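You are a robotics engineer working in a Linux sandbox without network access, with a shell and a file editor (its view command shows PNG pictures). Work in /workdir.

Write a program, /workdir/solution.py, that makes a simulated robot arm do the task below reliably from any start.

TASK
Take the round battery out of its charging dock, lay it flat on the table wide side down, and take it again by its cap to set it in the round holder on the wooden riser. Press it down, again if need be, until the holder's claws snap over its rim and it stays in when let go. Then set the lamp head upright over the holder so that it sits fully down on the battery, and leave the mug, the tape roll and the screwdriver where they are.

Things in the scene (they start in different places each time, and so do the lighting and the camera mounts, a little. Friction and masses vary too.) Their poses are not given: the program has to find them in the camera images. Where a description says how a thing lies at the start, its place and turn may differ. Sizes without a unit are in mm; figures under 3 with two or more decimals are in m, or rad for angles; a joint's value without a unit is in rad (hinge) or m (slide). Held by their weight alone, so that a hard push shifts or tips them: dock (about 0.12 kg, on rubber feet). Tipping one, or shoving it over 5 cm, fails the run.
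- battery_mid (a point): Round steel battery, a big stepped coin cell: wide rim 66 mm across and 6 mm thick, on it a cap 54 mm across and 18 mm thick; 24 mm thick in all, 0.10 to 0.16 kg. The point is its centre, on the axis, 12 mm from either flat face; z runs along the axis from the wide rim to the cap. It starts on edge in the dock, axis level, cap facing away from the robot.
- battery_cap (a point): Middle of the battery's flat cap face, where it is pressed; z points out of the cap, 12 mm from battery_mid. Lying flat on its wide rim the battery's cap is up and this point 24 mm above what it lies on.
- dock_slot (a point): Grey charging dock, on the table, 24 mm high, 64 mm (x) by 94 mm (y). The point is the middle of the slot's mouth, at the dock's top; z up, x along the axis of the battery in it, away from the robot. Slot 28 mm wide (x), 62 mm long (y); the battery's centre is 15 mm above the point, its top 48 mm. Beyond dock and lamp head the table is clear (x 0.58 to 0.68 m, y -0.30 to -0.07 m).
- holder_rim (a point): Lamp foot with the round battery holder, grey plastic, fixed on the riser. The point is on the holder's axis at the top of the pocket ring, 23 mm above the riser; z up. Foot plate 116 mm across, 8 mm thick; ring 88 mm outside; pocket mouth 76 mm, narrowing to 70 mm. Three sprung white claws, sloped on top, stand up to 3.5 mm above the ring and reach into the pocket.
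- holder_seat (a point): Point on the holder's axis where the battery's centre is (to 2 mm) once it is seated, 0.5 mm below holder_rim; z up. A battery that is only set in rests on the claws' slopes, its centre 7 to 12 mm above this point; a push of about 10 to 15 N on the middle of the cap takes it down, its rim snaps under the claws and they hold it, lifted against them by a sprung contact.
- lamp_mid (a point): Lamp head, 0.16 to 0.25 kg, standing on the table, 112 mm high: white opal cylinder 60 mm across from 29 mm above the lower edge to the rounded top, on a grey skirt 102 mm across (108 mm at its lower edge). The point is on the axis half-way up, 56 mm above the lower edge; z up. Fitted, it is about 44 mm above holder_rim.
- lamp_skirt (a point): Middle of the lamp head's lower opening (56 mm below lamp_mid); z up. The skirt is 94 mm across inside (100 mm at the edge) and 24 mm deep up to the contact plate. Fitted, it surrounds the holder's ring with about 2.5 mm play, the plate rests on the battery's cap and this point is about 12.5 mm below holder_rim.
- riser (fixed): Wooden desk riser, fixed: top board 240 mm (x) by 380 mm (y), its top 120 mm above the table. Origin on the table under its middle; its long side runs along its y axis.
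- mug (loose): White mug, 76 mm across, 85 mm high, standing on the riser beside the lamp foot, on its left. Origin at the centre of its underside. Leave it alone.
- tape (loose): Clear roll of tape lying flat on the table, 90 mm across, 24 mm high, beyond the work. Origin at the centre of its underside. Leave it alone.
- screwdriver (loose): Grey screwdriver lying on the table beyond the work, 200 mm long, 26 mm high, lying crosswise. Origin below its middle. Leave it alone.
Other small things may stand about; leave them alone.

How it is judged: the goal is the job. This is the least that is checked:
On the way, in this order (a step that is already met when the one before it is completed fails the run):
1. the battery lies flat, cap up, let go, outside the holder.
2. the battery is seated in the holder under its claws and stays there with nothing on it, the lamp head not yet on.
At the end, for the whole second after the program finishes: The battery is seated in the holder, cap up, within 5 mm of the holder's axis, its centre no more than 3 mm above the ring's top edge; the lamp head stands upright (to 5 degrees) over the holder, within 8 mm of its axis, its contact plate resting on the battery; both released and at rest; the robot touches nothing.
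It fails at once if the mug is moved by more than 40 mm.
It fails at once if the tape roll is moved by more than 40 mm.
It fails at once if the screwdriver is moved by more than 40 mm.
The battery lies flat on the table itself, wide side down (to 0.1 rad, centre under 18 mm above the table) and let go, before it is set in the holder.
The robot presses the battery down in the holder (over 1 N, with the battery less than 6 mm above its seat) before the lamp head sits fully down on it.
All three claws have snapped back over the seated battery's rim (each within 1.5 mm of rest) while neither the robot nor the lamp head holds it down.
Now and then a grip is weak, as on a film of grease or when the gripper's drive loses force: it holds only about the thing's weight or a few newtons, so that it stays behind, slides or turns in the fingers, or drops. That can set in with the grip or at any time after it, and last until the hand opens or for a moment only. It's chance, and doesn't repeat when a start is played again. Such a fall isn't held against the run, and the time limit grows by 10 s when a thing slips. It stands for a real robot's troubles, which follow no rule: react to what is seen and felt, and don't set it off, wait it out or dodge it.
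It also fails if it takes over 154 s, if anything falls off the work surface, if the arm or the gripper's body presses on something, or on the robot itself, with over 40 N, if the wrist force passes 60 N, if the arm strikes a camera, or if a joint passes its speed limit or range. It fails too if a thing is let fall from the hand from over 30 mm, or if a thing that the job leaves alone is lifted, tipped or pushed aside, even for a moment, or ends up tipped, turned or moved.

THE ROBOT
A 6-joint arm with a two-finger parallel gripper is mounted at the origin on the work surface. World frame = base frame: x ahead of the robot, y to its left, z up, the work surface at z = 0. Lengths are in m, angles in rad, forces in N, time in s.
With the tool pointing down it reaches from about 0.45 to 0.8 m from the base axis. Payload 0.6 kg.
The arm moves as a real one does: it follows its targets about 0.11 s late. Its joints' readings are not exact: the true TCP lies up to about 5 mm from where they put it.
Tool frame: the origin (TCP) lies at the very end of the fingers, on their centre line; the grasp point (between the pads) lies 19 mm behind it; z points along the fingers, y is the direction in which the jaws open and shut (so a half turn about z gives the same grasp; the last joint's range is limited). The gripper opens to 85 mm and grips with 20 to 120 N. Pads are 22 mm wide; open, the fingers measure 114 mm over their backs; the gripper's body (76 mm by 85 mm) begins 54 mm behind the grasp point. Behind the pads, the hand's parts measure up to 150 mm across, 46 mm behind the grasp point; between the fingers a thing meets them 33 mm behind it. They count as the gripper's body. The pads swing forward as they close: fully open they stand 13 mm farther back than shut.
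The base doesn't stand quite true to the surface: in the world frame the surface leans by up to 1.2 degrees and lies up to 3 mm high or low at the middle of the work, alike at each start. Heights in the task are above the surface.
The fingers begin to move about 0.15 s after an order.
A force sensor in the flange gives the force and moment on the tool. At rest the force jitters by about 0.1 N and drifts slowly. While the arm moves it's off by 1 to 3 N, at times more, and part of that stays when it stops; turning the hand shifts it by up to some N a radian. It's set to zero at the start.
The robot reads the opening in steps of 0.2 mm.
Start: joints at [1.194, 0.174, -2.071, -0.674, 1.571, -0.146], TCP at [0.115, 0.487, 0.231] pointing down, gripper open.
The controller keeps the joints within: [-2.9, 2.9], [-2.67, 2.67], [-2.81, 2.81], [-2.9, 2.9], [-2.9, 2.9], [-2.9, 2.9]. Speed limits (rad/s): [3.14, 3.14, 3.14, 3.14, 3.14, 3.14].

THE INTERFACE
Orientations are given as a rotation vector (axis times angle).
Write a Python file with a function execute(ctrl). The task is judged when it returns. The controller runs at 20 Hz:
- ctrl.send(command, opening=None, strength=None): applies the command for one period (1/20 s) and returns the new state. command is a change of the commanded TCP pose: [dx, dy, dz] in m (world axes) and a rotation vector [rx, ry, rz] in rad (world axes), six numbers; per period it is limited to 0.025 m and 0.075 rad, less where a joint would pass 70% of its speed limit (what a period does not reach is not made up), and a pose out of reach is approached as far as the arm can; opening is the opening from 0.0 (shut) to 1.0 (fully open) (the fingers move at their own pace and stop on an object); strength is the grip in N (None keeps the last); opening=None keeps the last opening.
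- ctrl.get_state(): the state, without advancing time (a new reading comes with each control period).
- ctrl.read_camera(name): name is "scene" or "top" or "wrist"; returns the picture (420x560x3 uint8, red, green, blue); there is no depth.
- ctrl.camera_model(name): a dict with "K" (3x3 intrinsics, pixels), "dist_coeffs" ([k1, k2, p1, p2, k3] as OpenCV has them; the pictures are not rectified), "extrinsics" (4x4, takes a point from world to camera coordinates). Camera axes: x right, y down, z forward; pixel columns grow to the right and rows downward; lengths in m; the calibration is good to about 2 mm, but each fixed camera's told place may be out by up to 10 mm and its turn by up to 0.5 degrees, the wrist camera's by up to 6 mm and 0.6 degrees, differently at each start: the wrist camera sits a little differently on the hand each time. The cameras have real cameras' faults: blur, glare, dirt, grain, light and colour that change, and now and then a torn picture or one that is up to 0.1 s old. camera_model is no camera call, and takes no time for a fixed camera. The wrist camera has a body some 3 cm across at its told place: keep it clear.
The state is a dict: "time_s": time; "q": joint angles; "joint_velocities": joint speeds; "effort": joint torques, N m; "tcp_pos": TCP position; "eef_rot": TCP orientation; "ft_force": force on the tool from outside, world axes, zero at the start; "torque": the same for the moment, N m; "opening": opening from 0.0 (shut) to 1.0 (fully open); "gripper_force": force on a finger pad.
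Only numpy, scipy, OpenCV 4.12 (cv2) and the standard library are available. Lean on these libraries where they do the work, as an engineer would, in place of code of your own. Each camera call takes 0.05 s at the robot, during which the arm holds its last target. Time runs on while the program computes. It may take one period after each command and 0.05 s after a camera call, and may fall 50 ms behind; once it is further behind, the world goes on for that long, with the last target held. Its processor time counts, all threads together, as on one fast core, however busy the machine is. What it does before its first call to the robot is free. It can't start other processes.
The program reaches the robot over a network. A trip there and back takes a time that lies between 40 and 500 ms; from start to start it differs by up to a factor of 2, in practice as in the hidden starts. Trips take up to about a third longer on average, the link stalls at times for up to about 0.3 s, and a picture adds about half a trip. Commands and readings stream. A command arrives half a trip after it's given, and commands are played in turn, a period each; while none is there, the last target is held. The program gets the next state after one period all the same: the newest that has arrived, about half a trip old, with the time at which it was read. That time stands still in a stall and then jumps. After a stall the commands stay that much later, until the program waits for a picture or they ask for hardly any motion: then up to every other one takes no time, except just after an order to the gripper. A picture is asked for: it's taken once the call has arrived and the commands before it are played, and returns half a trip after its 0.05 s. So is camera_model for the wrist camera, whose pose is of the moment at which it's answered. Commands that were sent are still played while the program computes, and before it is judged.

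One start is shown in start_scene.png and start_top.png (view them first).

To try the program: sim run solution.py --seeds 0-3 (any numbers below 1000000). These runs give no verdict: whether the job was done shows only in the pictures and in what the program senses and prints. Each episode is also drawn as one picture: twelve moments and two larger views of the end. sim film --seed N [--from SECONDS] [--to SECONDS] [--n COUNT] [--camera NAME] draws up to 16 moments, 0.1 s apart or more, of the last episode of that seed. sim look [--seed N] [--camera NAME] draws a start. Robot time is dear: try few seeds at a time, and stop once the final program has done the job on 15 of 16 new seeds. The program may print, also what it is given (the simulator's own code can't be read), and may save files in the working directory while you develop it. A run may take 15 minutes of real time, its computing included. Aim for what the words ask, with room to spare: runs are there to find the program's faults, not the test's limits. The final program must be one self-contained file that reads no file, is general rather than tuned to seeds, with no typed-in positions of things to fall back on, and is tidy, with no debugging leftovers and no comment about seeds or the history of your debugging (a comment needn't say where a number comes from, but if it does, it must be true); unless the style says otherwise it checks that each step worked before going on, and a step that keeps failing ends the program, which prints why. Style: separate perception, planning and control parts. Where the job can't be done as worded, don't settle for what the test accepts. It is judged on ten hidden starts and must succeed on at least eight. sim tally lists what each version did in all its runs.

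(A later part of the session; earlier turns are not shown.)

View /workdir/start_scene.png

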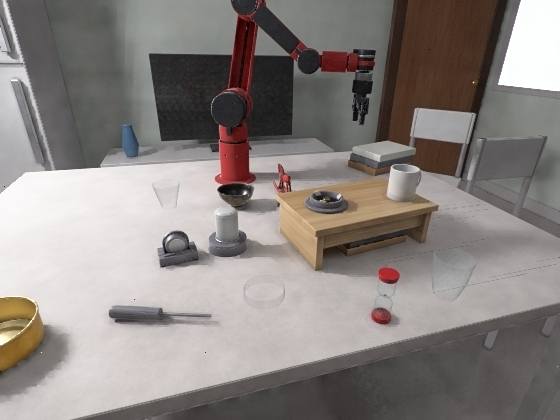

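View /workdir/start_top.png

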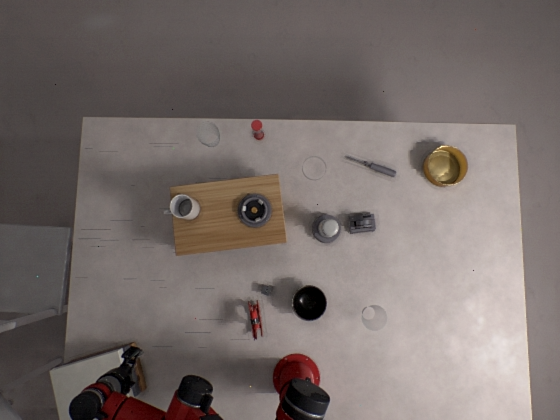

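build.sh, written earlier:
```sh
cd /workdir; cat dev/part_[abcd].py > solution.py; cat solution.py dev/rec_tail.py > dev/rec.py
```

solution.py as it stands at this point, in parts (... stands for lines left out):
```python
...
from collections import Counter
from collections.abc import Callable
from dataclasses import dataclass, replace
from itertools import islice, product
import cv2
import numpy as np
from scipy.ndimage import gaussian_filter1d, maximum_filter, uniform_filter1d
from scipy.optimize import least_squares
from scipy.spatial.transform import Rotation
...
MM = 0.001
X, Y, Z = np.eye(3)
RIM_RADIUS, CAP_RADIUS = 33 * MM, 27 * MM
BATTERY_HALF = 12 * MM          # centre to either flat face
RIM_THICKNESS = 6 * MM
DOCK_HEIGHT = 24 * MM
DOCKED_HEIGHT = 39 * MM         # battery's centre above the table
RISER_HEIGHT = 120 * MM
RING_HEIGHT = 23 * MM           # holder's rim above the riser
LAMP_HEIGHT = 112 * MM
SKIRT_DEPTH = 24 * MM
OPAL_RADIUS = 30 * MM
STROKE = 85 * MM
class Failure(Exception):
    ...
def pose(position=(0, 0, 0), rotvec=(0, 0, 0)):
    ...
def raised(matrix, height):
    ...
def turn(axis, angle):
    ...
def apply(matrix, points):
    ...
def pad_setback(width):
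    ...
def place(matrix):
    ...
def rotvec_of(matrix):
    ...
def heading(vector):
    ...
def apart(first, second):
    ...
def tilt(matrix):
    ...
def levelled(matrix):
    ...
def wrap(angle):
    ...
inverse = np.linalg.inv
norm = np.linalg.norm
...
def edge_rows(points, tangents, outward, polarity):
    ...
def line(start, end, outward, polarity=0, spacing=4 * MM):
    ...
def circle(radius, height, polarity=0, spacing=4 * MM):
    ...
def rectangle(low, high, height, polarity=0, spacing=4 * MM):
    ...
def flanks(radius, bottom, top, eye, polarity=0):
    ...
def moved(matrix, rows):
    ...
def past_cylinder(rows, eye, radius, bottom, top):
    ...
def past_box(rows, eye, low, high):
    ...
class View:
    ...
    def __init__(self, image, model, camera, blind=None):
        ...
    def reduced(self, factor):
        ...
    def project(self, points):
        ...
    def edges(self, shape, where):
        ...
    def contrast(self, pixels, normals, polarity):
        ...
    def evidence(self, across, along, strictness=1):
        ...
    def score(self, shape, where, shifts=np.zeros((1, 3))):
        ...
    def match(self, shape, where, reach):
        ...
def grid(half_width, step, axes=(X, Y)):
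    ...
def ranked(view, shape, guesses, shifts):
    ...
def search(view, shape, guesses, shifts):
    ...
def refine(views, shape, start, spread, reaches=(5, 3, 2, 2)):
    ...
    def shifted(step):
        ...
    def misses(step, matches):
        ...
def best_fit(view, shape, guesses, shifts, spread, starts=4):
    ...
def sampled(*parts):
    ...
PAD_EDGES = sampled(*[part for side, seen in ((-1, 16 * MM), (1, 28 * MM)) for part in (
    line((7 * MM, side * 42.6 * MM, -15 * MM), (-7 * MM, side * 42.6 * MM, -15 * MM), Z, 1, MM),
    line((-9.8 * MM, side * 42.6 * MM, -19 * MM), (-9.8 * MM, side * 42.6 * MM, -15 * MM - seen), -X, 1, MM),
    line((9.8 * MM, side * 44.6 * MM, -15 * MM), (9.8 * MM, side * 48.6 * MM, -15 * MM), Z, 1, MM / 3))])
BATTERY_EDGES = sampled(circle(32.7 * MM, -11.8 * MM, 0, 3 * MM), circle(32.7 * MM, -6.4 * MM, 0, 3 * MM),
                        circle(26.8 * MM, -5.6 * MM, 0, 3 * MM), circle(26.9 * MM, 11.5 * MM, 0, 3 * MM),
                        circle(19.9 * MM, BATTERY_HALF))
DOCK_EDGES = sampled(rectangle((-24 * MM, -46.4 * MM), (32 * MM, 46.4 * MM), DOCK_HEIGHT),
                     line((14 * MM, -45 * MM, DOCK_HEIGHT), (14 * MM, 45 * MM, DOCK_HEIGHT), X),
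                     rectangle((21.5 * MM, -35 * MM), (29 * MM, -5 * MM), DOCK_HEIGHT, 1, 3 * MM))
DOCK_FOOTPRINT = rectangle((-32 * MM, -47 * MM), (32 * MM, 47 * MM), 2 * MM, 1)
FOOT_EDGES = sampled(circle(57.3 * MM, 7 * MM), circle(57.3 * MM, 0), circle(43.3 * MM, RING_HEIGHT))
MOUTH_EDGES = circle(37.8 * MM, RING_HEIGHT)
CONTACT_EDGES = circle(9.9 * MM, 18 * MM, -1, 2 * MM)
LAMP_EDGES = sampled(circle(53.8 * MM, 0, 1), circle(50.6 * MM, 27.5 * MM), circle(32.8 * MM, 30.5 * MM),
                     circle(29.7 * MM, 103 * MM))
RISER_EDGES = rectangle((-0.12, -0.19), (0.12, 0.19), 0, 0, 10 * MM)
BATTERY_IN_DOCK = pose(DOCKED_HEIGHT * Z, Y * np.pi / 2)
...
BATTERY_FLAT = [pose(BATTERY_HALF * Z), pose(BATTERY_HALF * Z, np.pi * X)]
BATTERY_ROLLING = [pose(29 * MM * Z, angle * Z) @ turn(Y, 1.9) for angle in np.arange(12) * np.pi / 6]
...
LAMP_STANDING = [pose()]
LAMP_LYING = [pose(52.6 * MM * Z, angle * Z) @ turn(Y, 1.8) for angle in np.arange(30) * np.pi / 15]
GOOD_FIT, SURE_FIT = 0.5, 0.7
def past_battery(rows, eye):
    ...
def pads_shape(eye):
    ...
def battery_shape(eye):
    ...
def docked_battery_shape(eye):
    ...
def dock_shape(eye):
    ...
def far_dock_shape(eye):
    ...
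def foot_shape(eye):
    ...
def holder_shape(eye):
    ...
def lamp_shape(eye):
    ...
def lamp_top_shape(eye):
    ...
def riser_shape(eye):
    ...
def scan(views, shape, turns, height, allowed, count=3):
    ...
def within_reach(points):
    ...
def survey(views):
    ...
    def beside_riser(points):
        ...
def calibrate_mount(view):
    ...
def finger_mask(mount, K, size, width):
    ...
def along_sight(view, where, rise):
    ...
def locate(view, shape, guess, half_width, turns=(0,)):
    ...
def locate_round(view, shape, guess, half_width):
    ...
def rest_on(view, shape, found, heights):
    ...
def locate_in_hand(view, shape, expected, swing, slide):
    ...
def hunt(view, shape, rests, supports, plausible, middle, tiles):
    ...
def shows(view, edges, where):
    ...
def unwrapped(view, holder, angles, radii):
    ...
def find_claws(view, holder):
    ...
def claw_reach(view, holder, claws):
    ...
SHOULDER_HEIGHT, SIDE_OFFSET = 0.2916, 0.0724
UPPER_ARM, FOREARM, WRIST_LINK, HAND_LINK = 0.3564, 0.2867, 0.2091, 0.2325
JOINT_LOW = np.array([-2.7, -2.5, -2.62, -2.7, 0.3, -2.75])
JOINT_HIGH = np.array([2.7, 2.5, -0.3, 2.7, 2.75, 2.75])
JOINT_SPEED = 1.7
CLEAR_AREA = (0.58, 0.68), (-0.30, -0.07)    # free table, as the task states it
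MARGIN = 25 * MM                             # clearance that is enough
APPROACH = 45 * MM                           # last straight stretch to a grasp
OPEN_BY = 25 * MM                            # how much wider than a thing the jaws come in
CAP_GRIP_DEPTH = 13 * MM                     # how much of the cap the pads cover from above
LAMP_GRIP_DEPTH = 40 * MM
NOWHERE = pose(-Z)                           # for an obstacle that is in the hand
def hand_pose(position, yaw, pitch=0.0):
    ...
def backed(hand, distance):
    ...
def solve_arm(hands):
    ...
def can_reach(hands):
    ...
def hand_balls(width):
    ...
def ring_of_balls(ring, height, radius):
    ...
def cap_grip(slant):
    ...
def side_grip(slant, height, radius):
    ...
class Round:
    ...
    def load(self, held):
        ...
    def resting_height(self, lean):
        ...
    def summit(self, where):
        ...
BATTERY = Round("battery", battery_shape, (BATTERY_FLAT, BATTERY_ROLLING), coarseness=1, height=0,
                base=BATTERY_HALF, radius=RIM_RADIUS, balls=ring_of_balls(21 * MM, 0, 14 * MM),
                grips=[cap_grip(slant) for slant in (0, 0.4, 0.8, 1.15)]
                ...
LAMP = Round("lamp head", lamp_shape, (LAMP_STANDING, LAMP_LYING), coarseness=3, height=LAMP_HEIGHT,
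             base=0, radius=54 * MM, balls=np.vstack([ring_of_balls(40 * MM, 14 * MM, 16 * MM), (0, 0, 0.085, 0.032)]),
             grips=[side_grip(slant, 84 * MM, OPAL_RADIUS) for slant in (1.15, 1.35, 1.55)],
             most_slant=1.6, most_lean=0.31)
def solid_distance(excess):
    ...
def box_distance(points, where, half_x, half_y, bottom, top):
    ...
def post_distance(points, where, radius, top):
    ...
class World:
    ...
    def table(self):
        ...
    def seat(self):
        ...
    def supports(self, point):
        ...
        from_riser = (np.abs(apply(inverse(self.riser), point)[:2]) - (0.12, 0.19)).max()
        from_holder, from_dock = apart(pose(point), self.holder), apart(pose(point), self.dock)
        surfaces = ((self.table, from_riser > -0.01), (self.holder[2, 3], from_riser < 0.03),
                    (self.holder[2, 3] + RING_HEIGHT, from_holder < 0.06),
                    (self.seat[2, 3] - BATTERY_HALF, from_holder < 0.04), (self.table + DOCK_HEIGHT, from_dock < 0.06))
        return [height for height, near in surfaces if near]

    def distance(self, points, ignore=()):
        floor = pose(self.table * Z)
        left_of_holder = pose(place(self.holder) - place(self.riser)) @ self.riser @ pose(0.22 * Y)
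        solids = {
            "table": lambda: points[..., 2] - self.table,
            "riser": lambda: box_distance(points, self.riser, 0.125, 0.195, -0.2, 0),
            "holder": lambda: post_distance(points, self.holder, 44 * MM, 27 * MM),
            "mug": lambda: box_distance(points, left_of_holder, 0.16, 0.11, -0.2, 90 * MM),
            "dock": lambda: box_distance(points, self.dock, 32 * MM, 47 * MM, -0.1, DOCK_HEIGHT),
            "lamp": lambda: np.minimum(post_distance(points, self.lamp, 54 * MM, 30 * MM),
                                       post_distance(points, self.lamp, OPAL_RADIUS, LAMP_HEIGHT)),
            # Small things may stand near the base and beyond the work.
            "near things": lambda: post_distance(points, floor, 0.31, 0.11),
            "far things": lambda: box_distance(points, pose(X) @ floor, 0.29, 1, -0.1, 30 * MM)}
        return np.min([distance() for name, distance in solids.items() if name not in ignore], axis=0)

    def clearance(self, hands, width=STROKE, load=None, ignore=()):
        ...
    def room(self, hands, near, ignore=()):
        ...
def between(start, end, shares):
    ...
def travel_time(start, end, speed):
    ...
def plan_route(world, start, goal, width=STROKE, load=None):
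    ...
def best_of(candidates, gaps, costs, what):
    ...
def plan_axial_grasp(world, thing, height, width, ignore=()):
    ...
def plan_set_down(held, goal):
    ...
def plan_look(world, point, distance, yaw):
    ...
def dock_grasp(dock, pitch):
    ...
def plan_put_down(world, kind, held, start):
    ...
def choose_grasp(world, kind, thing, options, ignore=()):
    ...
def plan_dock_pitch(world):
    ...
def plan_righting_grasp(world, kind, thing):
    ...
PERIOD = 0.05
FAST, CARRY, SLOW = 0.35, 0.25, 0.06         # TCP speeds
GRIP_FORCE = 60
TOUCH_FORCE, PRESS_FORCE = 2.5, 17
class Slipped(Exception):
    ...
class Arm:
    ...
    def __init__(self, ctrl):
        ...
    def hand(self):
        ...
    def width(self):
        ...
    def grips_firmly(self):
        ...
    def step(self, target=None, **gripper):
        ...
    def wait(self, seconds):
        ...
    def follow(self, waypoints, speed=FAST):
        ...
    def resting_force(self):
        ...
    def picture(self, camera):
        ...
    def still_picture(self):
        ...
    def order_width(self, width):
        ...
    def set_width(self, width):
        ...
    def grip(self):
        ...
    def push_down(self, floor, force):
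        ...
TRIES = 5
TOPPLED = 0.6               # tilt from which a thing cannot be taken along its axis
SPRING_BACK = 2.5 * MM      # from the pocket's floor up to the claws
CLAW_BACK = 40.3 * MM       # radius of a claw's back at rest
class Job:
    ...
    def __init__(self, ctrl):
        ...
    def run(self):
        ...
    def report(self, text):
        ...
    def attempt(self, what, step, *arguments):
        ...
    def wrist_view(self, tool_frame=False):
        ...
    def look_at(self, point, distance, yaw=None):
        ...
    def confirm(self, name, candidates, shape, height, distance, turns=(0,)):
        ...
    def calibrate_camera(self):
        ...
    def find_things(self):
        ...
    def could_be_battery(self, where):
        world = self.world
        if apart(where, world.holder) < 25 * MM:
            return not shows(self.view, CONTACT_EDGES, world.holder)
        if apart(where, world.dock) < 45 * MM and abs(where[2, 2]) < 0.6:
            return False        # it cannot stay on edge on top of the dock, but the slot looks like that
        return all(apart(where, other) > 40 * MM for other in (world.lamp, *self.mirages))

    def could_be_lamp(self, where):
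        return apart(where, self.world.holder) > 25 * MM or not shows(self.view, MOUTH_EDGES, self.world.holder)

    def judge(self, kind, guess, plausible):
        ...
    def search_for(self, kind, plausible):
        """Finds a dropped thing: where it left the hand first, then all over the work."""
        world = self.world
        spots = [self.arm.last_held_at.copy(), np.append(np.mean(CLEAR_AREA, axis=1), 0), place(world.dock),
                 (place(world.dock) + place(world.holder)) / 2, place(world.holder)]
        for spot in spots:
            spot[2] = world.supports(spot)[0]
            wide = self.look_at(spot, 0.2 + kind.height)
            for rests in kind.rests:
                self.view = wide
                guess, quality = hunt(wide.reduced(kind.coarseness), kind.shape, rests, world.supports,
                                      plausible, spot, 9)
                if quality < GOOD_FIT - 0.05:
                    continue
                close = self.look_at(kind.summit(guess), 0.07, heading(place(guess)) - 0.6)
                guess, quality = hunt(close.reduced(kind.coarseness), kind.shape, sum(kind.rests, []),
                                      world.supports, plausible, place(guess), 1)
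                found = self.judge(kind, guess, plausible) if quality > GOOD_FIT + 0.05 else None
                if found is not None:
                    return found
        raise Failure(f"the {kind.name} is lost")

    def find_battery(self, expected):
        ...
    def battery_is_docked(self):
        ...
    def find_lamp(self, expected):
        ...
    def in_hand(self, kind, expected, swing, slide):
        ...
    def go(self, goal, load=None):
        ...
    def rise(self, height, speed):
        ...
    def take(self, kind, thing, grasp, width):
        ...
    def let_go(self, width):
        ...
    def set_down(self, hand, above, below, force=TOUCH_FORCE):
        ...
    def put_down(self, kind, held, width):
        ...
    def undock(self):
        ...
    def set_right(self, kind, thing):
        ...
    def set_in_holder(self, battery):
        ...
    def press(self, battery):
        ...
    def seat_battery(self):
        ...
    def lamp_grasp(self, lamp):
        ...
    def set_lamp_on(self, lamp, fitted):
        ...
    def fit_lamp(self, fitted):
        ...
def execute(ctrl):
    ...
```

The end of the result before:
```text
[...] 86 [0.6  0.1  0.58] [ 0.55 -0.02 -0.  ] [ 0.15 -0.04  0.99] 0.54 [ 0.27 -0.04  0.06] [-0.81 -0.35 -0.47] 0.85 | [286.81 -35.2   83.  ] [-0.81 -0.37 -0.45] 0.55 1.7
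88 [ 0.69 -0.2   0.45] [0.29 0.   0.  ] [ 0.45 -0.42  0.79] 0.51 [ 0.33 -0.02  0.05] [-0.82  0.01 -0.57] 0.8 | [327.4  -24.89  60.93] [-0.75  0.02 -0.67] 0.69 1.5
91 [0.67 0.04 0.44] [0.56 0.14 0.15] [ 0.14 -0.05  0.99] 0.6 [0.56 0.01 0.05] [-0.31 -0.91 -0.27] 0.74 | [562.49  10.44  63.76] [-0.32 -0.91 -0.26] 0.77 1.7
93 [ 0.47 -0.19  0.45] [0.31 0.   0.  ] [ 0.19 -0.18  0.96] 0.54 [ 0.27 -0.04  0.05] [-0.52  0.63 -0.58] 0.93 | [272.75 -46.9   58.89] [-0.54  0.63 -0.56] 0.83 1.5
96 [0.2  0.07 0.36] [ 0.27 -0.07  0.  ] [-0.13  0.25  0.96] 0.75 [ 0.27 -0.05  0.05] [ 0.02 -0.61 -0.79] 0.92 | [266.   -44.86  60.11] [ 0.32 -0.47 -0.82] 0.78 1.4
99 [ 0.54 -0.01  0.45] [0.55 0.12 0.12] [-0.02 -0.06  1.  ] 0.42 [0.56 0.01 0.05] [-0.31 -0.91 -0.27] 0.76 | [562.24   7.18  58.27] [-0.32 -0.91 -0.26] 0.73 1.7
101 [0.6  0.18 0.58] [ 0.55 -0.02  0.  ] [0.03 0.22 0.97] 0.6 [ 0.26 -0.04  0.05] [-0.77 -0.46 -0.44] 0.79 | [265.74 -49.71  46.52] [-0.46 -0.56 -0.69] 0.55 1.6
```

```bash
cd /workdir; python3 - <<'E'
def rep(a,b):
    global s
    assert s.count(a)==1,(s.count(a),a)
    s=s.replace(a,b)
s=open('dev/part_c.py').read()
rep('''    def distance(self, points, ignore=()):
        floor = pose(self.table * Z)
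        left_of_holder = pose(place(self.holder) - place(self.riser)) @ self.riser @ pose(0.22 * Y)
''','''    @property
    def mug_area(self):
        """The middle of the riser's part left of the holder, where the mug stands."""
        return pose(place(self.holder) - place(self.riser)) @ self.riser @ pose(0.22 * Y)

    def in_work(self, where):
        """Whether a pose lies clear of the areas in which the things to be left alone stand."""
        point = place(where)
        return norm(point[:2]) > 0.35 and point[0] < 0.73 and apply(inverse(self.mug_area), point)[1] < -0.12

    def distance(self, points, ignore=()):
        floor = pose(self.table * Z)
''')
rep("box_distance(points, left_of_holder,","box_distance(points, self.mug_area,")
open('dev/part_c.py','w').write(s)
s=open('dev/part_d.py').read()
rep("        return all(apart(where, other)","        return world.in_work(where) and all(apart(where, other)")
rep('''        return apart(where, self.world.holder) > 25 * MM or not shows(self.view, MOUTH_EDGES, self.world.holder)
''','''        world = self.world
        if apart(where, world.holder) < 25 * MM:
            return not shows(self.view, MOUTH_EDGES, world.holder)
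        return world.in_work(where)
''')
rep("if quality < GOOD_FIT - 0.05:","if quality < GOOD_FIT - 0.05 or not plausible(guess):")
open('dev/part_d.py','w').write(s)
E
sh dev/build.sh
mk(){ (cat solution.py; echo "DROPS = $2"; cat dev/inj_tail.py dev/rec_tail.py) > dev/inj$1.py; }
mk C "{('set_lamp_on',1):.7}"; mk B "{('put_down',1):.12,('set_lamp_on',1):.97}"
sim run dev/injC.py --seeds 15 > c.log & sim run dev/injB.py --seeds 17 > b.log;  wait; cat c.log b.log
```

```text
seed 15: ran (118.51 s, 9.07 s of it while the program computed)
  peaks (forces smoothed over 0.04 s; joint_speed as a share of its limit): {'wrist_N': 24.36, 'joint_speed': 0.5}
  printed:
       9.6 s  holder at [0.546 0.156 0.123], fit 0.84
      13.0 s  lamp head at [ 0.561 -0.441 -0.001], fit 0.76
      15.5 s  dock at [ 0.418 -0.177  0.001], fit 0.77
      15.5 s  take the battery from the dock and lay it down
      22.9 s  in hand: 3.0 mm and 0.06 rad off, fit 0.68, grip 62 N
      27.0 s  in hand: 3.1 mm and 0.01 rad off, fit 0.87, grip 63 N
      30.3 s  set down -1.2 mm from the expected height, 3.0 N
      34.4 s  battery at [ 0.601 -0.234  0.013], tilt 0.03, fit 0.72
      34.4 s  set the battery in the holder
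      39.2 s  in hand: 3.3 mm and 0.02 rad off, fit 0.73, grip 65 N
      43.5 s  in hand: 2.7 mm and 0.03 rad off, fit 0.75, grip 65 N
      46.9 s  set down +2.3 mm from the expected height, 2.7 N
      50.0 s  battery at [0.545 0.156 0.161], tilt 0.14, fit 0.80
      50.0 s  press the battery down
      58.8 s  pressed with 17.0 N to -0.3 mm
      62.2 s  it stays down (-0.4 N on the fingers), claws [-0.7 -0.1 -0.2] mm out
      65.4 s  lamp head at [ 0.561 -0.44   0.   ], tilt 0.01, fit 0.80
      65.4 s  set the lamp head on
      70.3 s  in hand: 1.1 mm and 0.02 rad off, fit 0.72, grip 65 N
       INJECT set_lamp_on [ 0.55  -0.013  0.229]
      74.2 s  it slipped out of the hand
      79.3 s  lamp head at [ 0.543 -0.004  0.06 ], tilt 1.84, fit 0.64
      79.3 s  stand the lamp head up
      85.6 s  in hand: 4.1 mm and 0.02 rad off, fit 0.59, grip 68 N
      89.9 s  in hand: 3.5 mm and 0.02 rad off, fit 0.79, grip 68 N
      92.9 s  set down +1.5 mm from the expected height, 3.2 N
      98.0 s  lamp head at [ 0.598 -0.185  0.002], tilt 0.01, fit 0.81
      98.0 s  set the lamp head on
     102.9 s  in hand: 0.7 mm and 0.02 rad off, fit 0.71, grip 65 N
     106.9 s  in hand: 0.5 mm and 0.02 rad off, fit 0.79, grip 65 N
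     113.6 s  set down -1.2 mm from the expected height, 5.8 N
     116.7 s  lamp head at [0.546 0.156 0.136], tilt 0.01, fit 0.85
     116.7 s  done
    /workdir/data/r220875946.pkl
seed 15 drawn, picture: /workdir/pics/film_38_15.png
1 run
seed 17: ran (88.7 s, 8.48 s of it while the program computed)
  peaks (forces smoothed over 0.04 s; joint_speed as a share of its limit): {'wrist_N': 22.93, 'joint_speed': 0.47}
  printed:
       9.3 s  holder at [0.578 0.169 0.124], fit 0.81
      12.6 s  lamp head at [ 0.43  -0.403  0.001], fit 0.83
      14.8 s  dock at [ 0.457 -0.158  0.004], fit 0.79
      14.8 s  take the battery from the dock and lay it down
      22.4 s  in hand: 0.8 mm and 0.01 rad off, fit 0.70, grip 62 N
       INJECT put_down [ 0.479 -0.168  0.085]
      24.6 s  it slipped out of the hand
      31.7 s  battery at [ 0.52  -0.195  0.012], tilt 0.03, fit 0.81
      31.7 s  set the battery in the holder
      36.9 s  in hand: 1.8 mm and 0.03 rad off, fit 0.73, grip 65 N
      41.1 s  in hand: 0.9 mm and 0.00 rad off, fit 0.83, grip 65 N
      44.6 s  set down +0.9 mm from the expected height, 2.9 N
      47.8 s  battery at [0.578 0.169 0.158], tilt 0.01, fit 0.81
      47.8 s  press the battery down
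      55.4 s  pressed with 17.2 N to -1.0 mm
      58.8 s  it stays down (-0.3 N on the fingers), claws [-0.7 -0.3 -0.1] mm out
      61.9 s  lamp head at [ 0.429 -0.403  0.002], tilt 0.01, fit 0.84
      61.9 s  set the lamp head on
      66.7 s  in hand: 1.5 mm and 0.01 rad off, fit 0.76, grip 65 N
       INJECT set_lamp_on [0.575 0.158 0.256]
      71.5 s  it slipped out of the hand
      76.1 s  lamp head at [0.577 0.167 0.141], tilt 0.03, fit 0.79
      76.1 s  set the lamp head on
      81.4 s  in hand: 9.8 mm and 0.09 rad off, fit 0.66, grip 64 N
      83.8 s  no good grip at 58.3 mm
      86.9 s  lamp head at [0.578 0.169 0.137], tilt 0.00, fit 0.77
      86.9 s  done
    /workdir/data/r220847947.pkl
seed 17 drawn, picture: /workdir/pics/film_39_17.png
1 run
```

```bash
cd /workdir && sh dev/build.sh && wc solution.py && cat solution.py | head -520
```

```bash
cd /workdir && sed -n 521,1000p solution.py
```

```bash
cd /workdir && sed -n '1001,$p' solution.py; sim tally
```

```text
 1395  8566 68082 solution.py
"""Moves a round battery from its dock into a lamp foot and fits the lamp head over it.

Perception fits the edges of known shapes to the pictures, planning picks hand
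poses that are reachable and clear, control streams them and feels for contact,
and Job runs the steps, checking each one and repeating it if need be.
Units are m, rad, N and s; a pose is a 4x4 matrix.
"""
from collections import Counter
from collections.abc import Callable
from dataclasses import dataclass, replace
from itertools import islice, product

import cv2
import numpy as np
from scipy.ndimage import gaussian_filter1d, maximum_filter, uniform_filter1d
from scipy.optimize import least_squares
from scipy.spatial.transform import Rotation

cv2.setNumThreads(1)

# ================================================================ geometry

MM = 0.001
X, Y, Z = np.eye(3)

RIM_RADIUS, CAP_RADIUS = 33 * MM, 27 * MM
BATTERY_HALF = 12 * MM          # centre to either flat face
RIM_THICKNESS = 6 * MM
DOCK_HEIGHT = 24 * MM
DOCKED_HEIGHT = 39 * MM         # battery's centre above the table
RISER_HEIGHT = 120 * MM
RING_HEIGHT = 23 * MM           # holder's rim above the riser
LAMP_HEIGHT = 112 * MM
SKIRT_DEPTH = 24 * MM
OPAL_RADIUS = 30 * MM
STROKE = 85 * MM


class Failure(Exception):
    """A step that could not be done."""


def pose(position=(0, 0, 0), rotvec=(0, 0, 0)):
    matrix = np.eye(4)
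    matrix[:3, :3] = cv2.Rodrigues(np.array(rotvec, float))[0]
    matrix[:3, 3] = position
    return matrix


def raised(matrix, height):
    return pose(height * Z) @ matrix


def turn(axis, angle):
    return pose(rotvec=axis * angle)


def apply(matrix, points):
    return np.asarray(points) @ matrix[:3, :3].T + matrix[:3, 3]


def pad_setback(width):
    """How far the pads' tips stand behind the TCP; they swing on links of 57 mm."""
    return 57 * MM * (0.9947 - np.sqrt(1 - (width / (114 * MM) - 0.103) ** 2))


def place(matrix):
    return matrix[:3, 3].copy()


def rotvec_of(matrix):
    return Rotation.from_matrix(matrix[:3, :3]).as_rotvec()


def heading(vector):
    return np.arctan2(vector[1], vector[0])


def apart(first, second):
    """Level distance between two poses."""
    return norm(first[:2, 3] - second[:2, 3])


def tilt(matrix):
    """Angle between a pose's z axis and straight up."""
    return np.arccos(np.clip(matrix[2, 2], -1, 1))


def levelled(matrix):
    return pose(place(matrix))


def wrap(angle):
    return (angle + np.pi) % (2 * np.pi) - np.pi


inverse = np.linalg.inv
norm = np.linalg.norm

# ============================================================== perception
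#
# A shape gives, for an eye point in its own frame, the edge samples seen from
# there. Each is a row: point (3), tangent (3), outward direction (3) and
# polarity (+1 brighter outside, -1 darker outside, 0 either).


def edge_rows(points, tangents, outward, polarity):
    rows = np.empty((len(points), 10))
    rows[:, :3], rows[:, 3:6], rows[:, 6:9], rows[:, 9] = points, tangents, outward, polarity
    return rows


def line(start, end, outward, polarity=0, spacing=4 * MM):
    start, end = np.array(start, float), np.array(end, float)
    length = norm(end - start)
    count = max(2, int(length / spacing))
    share = (np.arange(count)[:, None] + 0.5) / count
    return edge_rows(start + share * (end - start), (end - start) / length, outward, polarity)


def circle(radius, height, polarity=0, spacing=4 * MM):
    angle = np.linspace(0, 2 * np.pi, int(2 * np.pi * radius / spacing), endpoint=False)
    outward = np.stack([np.cos(angle), np.sin(angle), 0 * angle], 1)
    tangents = np.stack([-outward[:, 1], outward[:, 0], outward[:, 2]], 1)
    return edge_rows(radius * outward + height * Z, tangents, outward, polarity)


def rectangle(low, high, height, polarity=0, spacing=4 * MM):
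    (x0, y0), (x1, y1) = low, high
    corners = [(x0, y0, height), (x1, y0, height), (x1, y1, height), (x0, y1, height)]
    return np.vstack([line(corners[i], corners[(i + 1) % 4], side, polarity, spacing)
                      for i, side in enumerate((-Y, X, Y, -X))])


def flanks(radius, bottom, top, eye, polarity=0):
    """The two outline generators of an upright cylinder."""
    distance = np.hypot(eye[0], eye[1])
    if distance < 1.3 * radius:
        return np.empty((0, 10))
    angles = heading(eye) + np.arccos(radius / distance) * np.array([-1, 1])
    sides = np.stack([np.cos(angles), np.sin(angles), 0 * angles], 1)
    return np.vstack([line(radius * s + bottom * Z, radius * s + top * Z, s, polarity) for s in sides])


def moved(matrix, rows):
    rotation = matrix[:3, :3].T
    return edge_rows(apply(matrix, rows[:, :3]), rows[:, 3:6] @ rotation, rows[:, 6:9] @ rotation, rows[:, 9])


def past_cylinder(rows, eye, radius, bottom, top):
    """The samples whose line of sight misses an upright cylinder."""
    points, ray = rows[:, :3], eye - rows[:, :3]
    ends = (np.array([[bottom + 0.2 * MM], [top - 0.2 * MM]]) - points[:, 2]) / (ray[:, 2] + 1e-12)
    enter, leave = np.maximum(ends.min(0), 0), np.minimum(ends.max(0), 1)
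    closest = -(points[:, :2] * ray[:, :2]).sum(1) / ((ray[:, :2] ** 2).sum(1) + 1e-12)
    closest = np.minimum(np.maximum(closest, enter), leave)
    inside = norm(points[:, :2] + closest[:, None] * ray[:, :2], axis=1) < radius - 0.1 * MM
    return rows[~(inside & (enter < leave))]


def past_box(rows, eye, low, high):
    """The samples whose line of sight misses an axis-aligned box."""
    bounds = np.array([np.add(low, 0.2 * MM), np.subtract(high, 0.2 * MM)])[:, None]
    ends = (bounds - rows[:, :3]) / (eye - rows[:, :3] + 1e-12)
    return rows[np.maximum(ends.min(0).max(1), 0) >= np.minimum(ends.max(0).min(1), 1)]


class View:
    """A rectified picture, its edge gradients and the camera's pose."""

    def __init__(self, image, model, camera, blind=None):
        self.K, self.camera, self.blind = np.array(model["K"]), camera, blind
        maps = cv2.initUndistortRectifyMap(self.K, np.array(model["dist_coeffs"]), None, self.K,
                                           image.shape[1::-1], cv2.CV_32FC1)
        self.image = cv2.remap(image, *maps, cv2.INTER_LINEAR, borderMode=cv2.BORDER_REPLICATE)
        self.size = np.array(image.shape[1::-1])
        level = np.log(self.image.astype(np.float32) + np.float32(0.2 * self.image.mean() + 2))
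        # Brightness and warmth; the wide blur is taken off to mute soft shadows.
        planes = cv2.transform(level, np.array([[1 / 3, 1 / 3, 1 / 3], [1, 0, -1]], np.float32))
        planes = cv2.GaussianBlur(planes, (0, 0), 0.9) - 0.7 * cv2.GaussianBlur(planes, (0, 0), 3.5)
        self.gradient = np.dstack([cv2.Sobel(planes, -1, 1, 0, scale=1 / 8),
                                   cv2.Sobel(planes, -1, 0, 1, scale=1 / 8)])
        self.floor = 0.004 + 3 * float(np.median(np.abs(self.gradient[::4, ::4, 0])))

    def reduced(self, factor):
        """The same view with fewer pixels, in which rough guesses still meet their edges."""
        size = tuple(self.size // factor)
        K = np.array([[1, 0, (1 - factor) / 2], [0, 1, (1 - factor) / 2], [0, 0, factor]]) @ self.K / factor
        return View(cv2.resize(self.image, size, interpolation=cv2.INTER_AREA), {"K": K, "dist_coeffs": np.zeros(5)},
                    self.camera, cv2.resize(self.blind, size, interpolation=cv2.INTER_NEAREST))

    def project(self, points):
        local = (points - self.camera[:3, 3]) @ self.camera[:3, :3]
        return local[..., :2] / np.maximum(local[..., 2:], 0.01) * self.K.diagonal()[:2] + self.K[:2, 2]

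    def edges(self, shape, where):
        """A shape's visible samples: rows in its own frame, pixels and outward image normals."""
        rows = shape(apply(inverse(where), place(self.camera)))
        world = moved(where, rows)
        pixels = self.project(world[:, :3])
        along = self.project(world[:, :3] + MM * world[:, 3:6]) - pixels
        outward = self.project(world[:, :3] + MM * world[:, 6:9]) - pixels
        normals = along[:, ::-1] * [1, -1] / (norm(along, axis=1, keepdims=True) + 1e-9)
        normals *= np.where((normals * outward).sum(1, keepdims=True) < 0, -1, 1)
        keep = ((pixels > 4) & (pixels < self.size - 5)).all(1)
        if self.blind is not None:
            column, row = pixels[keep].astype(int).T
            keep[keep] = self.blind[row, column] == 0
        return rows[keep], pixels[keep], normals[keep]

    def contrast(self, pixels, normals, polarity):
        """The gradient across and along edges of the given normals and polarity, at pixels (N, M, 2)."""
        g = cv2.remap(self.gradient, pixels.astype(np.float32), None, cv2.INTER_LINEAR)
        nx, ny = normals.astype(np.float32).T[:, :, None]
        sign = polarity.astype(np.float32)[:, None]
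        bright, warm = g[..., 0] * nx + g[..., 2] * ny, g[..., 1] * nx + g[..., 3] * ny
        across = np.where(sign == 0, np.sqrt(bright ** 2 + 0.5 * warm ** 2), np.maximum(sign * bright, 0))
        return across, np.abs(g[..., 0] * ny - g[..., 2] * nx)

    def evidence(self, across, along, strictness=1):
        """From 0 to 1, how clearly gradients stand out from the grain and point the right way."""
        return across ** 2 / (across ** 2 + strictness ** 2 * (4 * along ** 2 + self.floor ** 2))

    def score(self, shape, where, shifts=np.zeros((1, 3))):
        """Mean edge evidence for a shape, for each of some small shifts of its pose; few samples count less."""
        rows, pixels, normals = self.edges(shape, where)
        if len(rows) < 10:
            return np.zeros(len(shifts))
        middle = apply(where, rows[:, :3].mean(0))
        offsets = (self.project(middle + shifts) - self.project(middle)).astype(np.float32)
        gradients = self.contrast(pixels.astype(np.float32)[:, None] + offsets, normals, rows[:, 9])
        return self.evidence(*gradients, strictness=2).sum(0) / (len(rows) + 10)

    def match(self, shape, where, reach):
        """Pairs a shape's samples with the best edges within reach pixels along their normals."""
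        rows, pixels, normals = self.edges(shape, where)
        if len(rows) == 0:
            return rows[:, :3], pixels, normals, np.zeros(0)
        steps = np.arange(-reach - 0.5, reach + 0.6, 0.5)
        profile, along = self.contrast(pixels[:, None] + steps[:, None] * normals[:, None], normals, rows[:, 9])
        before, middle, after = profile[:, :-2], profile[:, 1:-1], profile[:, 2:]
        quality = self.evidence(middle, along[:, 1:-1]) * ((middle >= before) & (middle > after))
        best = np.arange(len(rows)), (quality * np.exp(-(steps[1:-1] / reach) ** 2)).argmax(1)
        bend = np.maximum(2 * middle[best] - before[best] - after[best], 1e-9)
        offset = steps[1:-1][best[1]] + 0.25 * np.clip((after[best] - before[best]) / bend, -1, 1)
        return rows[:, :3], pixels + offset[:, None] * normals, normals, quality[best]


def grid(half_width, step, axes=(X, Y)):
    ticks = np.arange(-half_width, half_width + step / 2, step)
    return np.stack(np.meshgrid(ticks, ticks, indexing="ij"), -1).reshape(-1, 2) @ np.array(axes)


def ranked(view, shape, guesses, shifts):
    """Each guess at its best shift, the best-scoring first."""
    scores = np.array([view.score(shape, guess, shifts) for guess in guesses])
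    return [pose(shifts[scores[i].argmax()]) @ guesses[i] for i in np.argsort(-scores.max(1))]


def search(view, shape, guesses, shifts):
    return ranked(view, shape, guesses, shifts)[0]


def refine(views, shape, start, spread, reaches=(5, 3, 2, 2)):
    """Fits a pose to the edges in the views.

    spread is how far start may be out, along and about the world's axes (0: not
    at all). Returns the pose and the share of the shape's edges found there.
    """
    spread = np.array(spread, float)

    def shifted(step):
        change = step * spread
        return pose(place(start) + change[:3], change[3:]) @ pose(rotvec=start_turn)

    def misses(step, matches):
        where = shifted(step)
        return np.concatenate([step] + [
            ((view.project(apply(where, points)) - found) * normals).sum(1) * np.sqrt(weight)
            for view, (points, found, normals, weight) in zip(views, matches)])

    start_turn, step = rotvec_of(start), np.zeros(6)
    for reach in reaches:
        matches = [view.match(shape, shifted(step), reach) for view in views]
        step = least_squares(misses, step, args=(matches,), loss="soft_l1", f_scale=0.7, max_nfev=5).x
    where = shifted(step)
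    found = np.concatenate([view.match(shape, where, 1.5)[3] for view in views])
    return where, float(found.mean()) if len(found) > 10 else 0.0


def best_fit(view, shape, guesses, shifts, spread, starts=4):
    """Refines the best few of the shifted guesses; returns the pose that then scores best, and its quality."""
    fits = [refine([view], shape, start, spread, (3, 2, 2)) for start in ranked(view, shape, guesses, shifts)[:starts]]
    return max(fits, key=lambda fit: fit[1] + view.score(shape, fit[0])[0])


# Sizes that the task does not give (chamfers, markings, collar, pad outline) were
# measured in wrist camera pictures.

def sampled(*parts):
    return np.vstack(parts)


PAD_EDGES = sampled(*[part for side, seen in ((-1, 16 * MM), (1, 28 * MM)) for part in (
    line((7 * MM, side * 42.6 * MM, -15 * MM), (-7 * MM, side * 42.6 * MM, -15 * MM), Z, 1, MM),
    line((-9.8 * MM, side * 42.6 * MM, -19 * MM), (-9.8 * MM, side * 42.6 * MM, -15 * MM - seen), -X, 1, MM),
    line((9.8 * MM, side * 44.6 * MM, -15 * MM), (9.8 * MM, side * 48.6 * MM, -15 * MM), Z, 1, MM / 3))])
BATTERY_EDGES = sampled(circle(32.7 * MM, -11.8 * MM, 0, 3 * MM), circle(32.7 * MM, -6.4 * MM, 0, 3 * MM),
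                        circle(26.8 * MM, -5.6 * MM, 0, 3 * MM), circle(26.9 * MM, 11.5 * MM, 0, 3 * MM),
                        circle(19.9 * MM, BATTERY_HALF))
DOCK_EDGES = sampled(rectangle((-24 * MM, -46.4 * MM), (32 * MM, 46.4 * MM), DOCK_HEIGHT),
                     line((14 * MM, -45 * MM, DOCK_HEIGHT), (14 * MM, 45 * MM, DOCK_HEIGHT), X),
                     rectangle((21.5 * MM, -35 * MM), (29 * MM, -5 * MM), DOCK_HEIGHT, 1, 3 * MM))
DOCK_FOOTPRINT = rectangle((-32 * MM, -47 * MM), (32 * MM, 47 * MM), 2 * MM, 1)
FOOT_EDGES = sampled(circle(57.3 * MM, 7 * MM), circle(57.3 * MM, 0), circle(43.3 * MM, RING_HEIGHT))
MOUTH_EDGES = circle(37.8 * MM, RING_HEIGHT)
CONTACT_EDGES = circle(9.9 * MM, 18 * MM, -1, 2 * MM)
LAMP_EDGES = sampled(circle(53.8 * MM, 0, 1), circle(50.6 * MM, 27.5 * MM), circle(32.8 * MM, 30.5 * MM),
                     circle(29.7 * MM, 103 * MM))
RISER_EDGES = rectangle((-0.12, -0.19), (0.12, 0.19), 0, 0, 10 * MM)
BATTERY_IN_DOCK = pose(DOCKED_HEIGHT * Z, Y * np.pi / 2)
# The battery rests on either face, or rolls on the edges of rim and cap.
BATTERY_FLAT = [pose(BATTERY_HALF * Z), pose(BATTERY_HALF * Z, np.pi * X)]
BATTERY_ROLLING = [pose(29 * MM * Z, angle * Z) @ turn(Y, 1.9) for angle in np.arange(12) * np.pi / 6]
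# The lamp head stands, or lies on the edges of its skirt and its top.
LAMP_STANDING = [pose()]
LAMP_LYING = [pose(52.6 * MM * Z, angle * Z) @ turn(Y, 1.8) for angle in np.arange(30) * np.pi / 15]
GOOD_FIT, SURE_FIT = 0.5, 0.7


def past_battery(rows, eye):
    step = RIM_THICKNESS - BATTERY_HALF
    rows = past_cylinder(rows, eye, 32.7 * MM, -11.8 * MM, step - 0.4 * MM)
    return past_cylinder(rows, eye, 26.8 * MM, step, 11.5 * MM)


def pads_shape(eye):
    """The open gripper's pads, in the tool frame."""
    return PAD_EDGES


def battery_shape(eye):
    """Origin at the centre, z towards the cap."""
    return past_battery(sampled(BATTERY_EDGES, flanks(CAP_RADIUS, -5 * MM, 11 * MM, eye)), eye)


def docked_battery_shape(eye):
    """Origin as for the dock."""
    rows = moved(BATTERY_IN_DOCK, battery_shape(apply(inverse(BATTERY_IN_DOCK), eye)))
    return past_box(rows, eye, (-24 * MM, -46 * MM, 0), (32 * MM, 46 * MM, DOCK_HEIGHT))


def dock_shape(eye):
    """The dock with the battery in it; origin on the table under the slot's middle."""
    to_battery = inverse(BATTERY_IN_DOCK)
    dock = moved(BATTERY_IN_DOCK, past_battery(moved(to_battery, DOCK_EDGES), apply(to_battery, eye)))
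    return sampled(dock, docked_battery_shape(eye))


def far_dock_shape(eye):
    """From afar the dock's dark outline on the table shows best."""
    footprint = past_box(DOCK_FOOTPRINT, eye, (-32 * MM, -47 * MM, 2 * MM), (32 * MM, 47 * MM, DOCK_HEIGHT))
    return sampled(dock_shape(eye)[::2], footprint)


def foot_shape(eye):
    """The lamp foot without its pocket; origin on the riser."""
    rows = past_cylinder(FOOT_EDGES, eye, 57.3 * MM, 0, 7 * MM)
    return past_cylinder(rows, eye, 43.3 * MM, 0, RING_HEIGHT)


def holder_shape(eye):
    """The lamp foot with its empty pocket."""
    return sampled(foot_shape(eye), MOUTH_EDGES, CONTACT_EDGES)


def lamp_shape(eye):
    """Origin in the middle of the skirt's lower opening."""
    rows = sampled(LAMP_EDGES, flanks(30.2 * MM, 35 * MM, 100 * MM, eye), flanks(51 * MM, 6 * MM, 26 * MM, eye, 1))
    return past_cylinder(past_cylinder(rows, eye, 50.6 * MM, 0, 27.5 * MM), eye, 29.7 * MM, 0, 103 * MM)


def lamp_top_shape(eye):
    """The lamp head without its lower edge, which on the holder is lost against the foot."""
    rows = lamp_shape(eye)
    return rows[rows[:, 2] > 20 * MM]


def riser_shape(eye):
    """The top board's outline; origin in its middle."""
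    return RISER_EDGES


def scan(views, shape, turns, height, allowed, count=3):
    """The likeliest poses of a shape at a height in the fixed cameras, the best first.

    allowed tells for points whether the thing can be there. The cameras' told poses
    are rough, so the further views vote for a whole neighbourhood.
    """
    step, cells = 4 * MM, 25
    shifts = grid(step * (cells - 1) / 2, step)
    xs, ys = np.arange(0.33, 0.8, step * cells), np.arange(-0.55, 0.56, step * cells)
    spots = np.zeros((len(xs) * cells, len(ys) * cells, 3))
    scores = np.zeros((len(views), len(turns)) + spots.shape[:2])
    for (i, x), (j, y) in product(enumerate(xs), enumerate(ys)):
        tile = np.s_[i * cells:(i + 1) * cells, j * cells:(j + 1) * cells]
        spots[tile] = (shifts + (x, y, height)).reshape(cells, cells, 3)
        if allowed(spots[tile]).any():
            for (v, view), (t, turned) in product(enumerate(views), enumerate(turns)):
                scores[v, t][tile] = view.score(shape, pose((x, y, height)) @ turned, shifts).reshape(cells, cells)
    total = (scores[0] + maximum_filter(scores[1:], (1, 1, 13, 13)).sum(0)) * allowed(spots)
    found = []
    for _ in range(count):
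        t, i, j = np.unravel_index(total.argmax(), total.shape)
        found.append(pose(spots[i, j]) @ turns[t])
        total[:, norm(spots - spots[i, j], axis=2) < 60 * MM] = 0
    return found


def within_reach(points):
    return np.abs(norm(points[..., :2], axis=-1) - 0.6) < 0.22


def survey(views):
    """Rough poses from the fixed cameras: the riser's, and candidates for holder, lamp head and dock."""
    holders = scan(views, holder_shape, [pose()], RISER_HEIGHT, within_reach)
    guesses = [holders[0] @ turn(Z, angle) @ pose(0.06 * Y) for angle in np.arange(-0.5, 0.51, 0.03)]
    riser = search(views[0], riser_shape, guesses, grid(0.09, 4 * MM))

    def beside_riser(points):
        local = apply(inverse(riser), points)
        return within_reach(points) & (np.abs(local[..., :2]) > (0.14, 0.21)).any(-1) & (local[..., 1] < 0)

    lamps = scan(views, lamp_shape, [pose()], 0, beside_riser)
    docks = scan(views, far_dock_shape, [turn(Z, angle) for angle in np.arange(-0.9, 0.91, 0.3)], 0,
                 lambda points: beside_riser(points) & (norm(points - place(lamps[0]), axis=-1) > 0.08))
    return riser, holders, lamps, docks


def calibrate_mount(view):
    """The wrist camera's true pose on the hand, from a tool-frame view of the open pads."""
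    guesses = [pose(depth * MM * Z) for depth in range(-8, 9, 2)]
    seen = search(view, pads_shape, guesses, grid(9 * MM, 0.6 * MM))
    seen, quality = refine([view], pads_shape, seen, [5 * MM] * 3 + [0.001, 0.001, 0.002])
    return inverse(seen) @ view.camera, quality


def finger_mask(mount, K, size, width):
    """The pixels of a rectified wrist picture that the fingers hide."""
    mask = np.zeros(size, np.uint8)
    half, tip = width / 2, -pad_setback(width)
    boxes = (((-12 * MM, 12 * MM), (half - MM, half + 9 * MM), (tip, tip - 45 * MM)),
             ((-10 * MM, 10 * MM), (half, half + 17 * MM), (tip - 10 * MM, tip - 45 * MM)),
             ((-20 * MM, 20 * MM), (half - 8 * MM, half + 35 * MM), (tip - 40 * MM, tip - 75 * MM)))
    for box, side in product(boxes, (-1, 1)):
        corners = apply(inverse(mount), np.array(list(product(*box))) * (1, side, 1))
        pixels = corners[:, :2] / corners[:, 2:] * K.diagonal()[:2] + K[:2, 2]
        cv2.fillConvexPoly(mask, cv2.convexHull(pixels.astype(np.int32)), 1)
    return cv2.dilate(mask, np.ones((5, 5), np.uint8))


def along_sight(view, where, rise):
    """A pose moved along the camera's line of sight, so that it is higher by rise."""
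    sight = place(where) - place(view.camera)
    return pose(sight / sight[2] * rise) @ where


def locate(view, shape, guess, half_width, turns=(0,)):
    """Finds a thing that stands on a level surface near a guess. Returns its pose and the fit's quality."""
    guesses = [raised(guess, height * MM) @ turn(Z, angle) for height in (-5, 0, 5) for angle in turns]
    rough = search(view, shape, guesses, grid(half_width, 1.6 * MM))
    yaw_spread = 0.1 * (len(turns) > 1)
    guesses = [along_sight(view, rough, guess[2, 3] + height * MM - rough[2, 3]) @ turn(Z, angle)
               for height in range(-9, 10, 3) for angle in {-0.4 * yaw_spread, 0, 0.4 * yaw_spread}]
    return best_fit(view, shape, guesses, grid(7 * MM, 0.7 * MM), [5 * MM] * 3 + [0, 0, yaw_spread])


def locate_round(view, shape, guess, half_width):
    """Finds a round thing near a guess, and how it leans."""
    spread = [5 * MM] * 3 + [0.05] * 3
    level, _ = locate(view, shape, guess, half_width)
    level, level_quality = refine([view], shape, level, spread, (2, 2))
    middle = along_sight(view, levelled(level), guess[2, 3] - level[2, 3])
    leaning = [along_sight(view, middle, height * MM) @ inverse(levelled(guess)) @ guess @ pose(rotvec=lean)
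               for lean in grid(0.3, 0.1) for height in (-5, 0, 5)]
    other, quality = best_fit(view, shape, leaning, grid(7 * MM, MM), spread)
    return (other, quality) if quality > level_quality + 0.04 else (level, level_quality)


def rest_on(view, shape, found, heights):
    """One view tells distance poorly: moves a pose along its line of sight to about the nearest likely height."""
    error = min(found[2, 3] - heights, key=abs)
    if abs(error) > 7 * MM:
        return found
    found = along_sight(view, found, np.clip(error, -1.5 * MM, 1.5 * MM) - error)
    return refine([view], shape, found, [2 * MM, 2 * MM, 0, 0, 0, 0], (2, 2))[0]


def locate_in_hand(view, shape, expected, swing, slide):
    """Finds a held thing in a tool-frame view. It may have swung about the jaws' axis and slid between them."""
    spread, pivot = [4 * MM, MM, 4 * MM, 0.01, 0.03, 0.01], pose(-12 * MM * Z)
    stayed = best_fit(view, shape, [pose(depth * MM * Z) @ expected for depth in (-2, 0, 2)],
                      grid(3 * MM, 0.6 * MM), spread, 2)
    guesses = [pose(depth * Z) @ pivot @ turn(Y, angle) @ inverse(pivot) @ expected
               for angle in np.arange(-swing, swing + 0.01, 0.1) for depth in np.arange(-4 * MM, slide + MM, 4 * MM)]
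    shifted = best_fit(view, shape, guesses, np.outer(np.arange(-12, 12, 0.5), MM * X), spread, 5)
    return shifted if shifted[1] > stayed[1] + 0.06 else stayed


def hunt(view, shape, rests, supports, plausible, middle, tiles):
    """Looks for a dropped thing in a square of 50 mm tiles round a point. Returns the best pose and its quality.

    rests are the ways it can lie on a surface, supports gives the surfaces' heights near
    a point, and plausible rules out poses at which something else is seen.
    """
    step = 2.5 * norm(middle - place(view.camera)) / view.K[0, 0]
    shifts, hits = grid(25 * MM, step), []
    for spot in grid(50 * MM * (tiles // 2), 50 * MM) + middle:
        for height, rest in product(supports(spot), rests):
            guess = pose((*spot[:2], height)) @ rest
```

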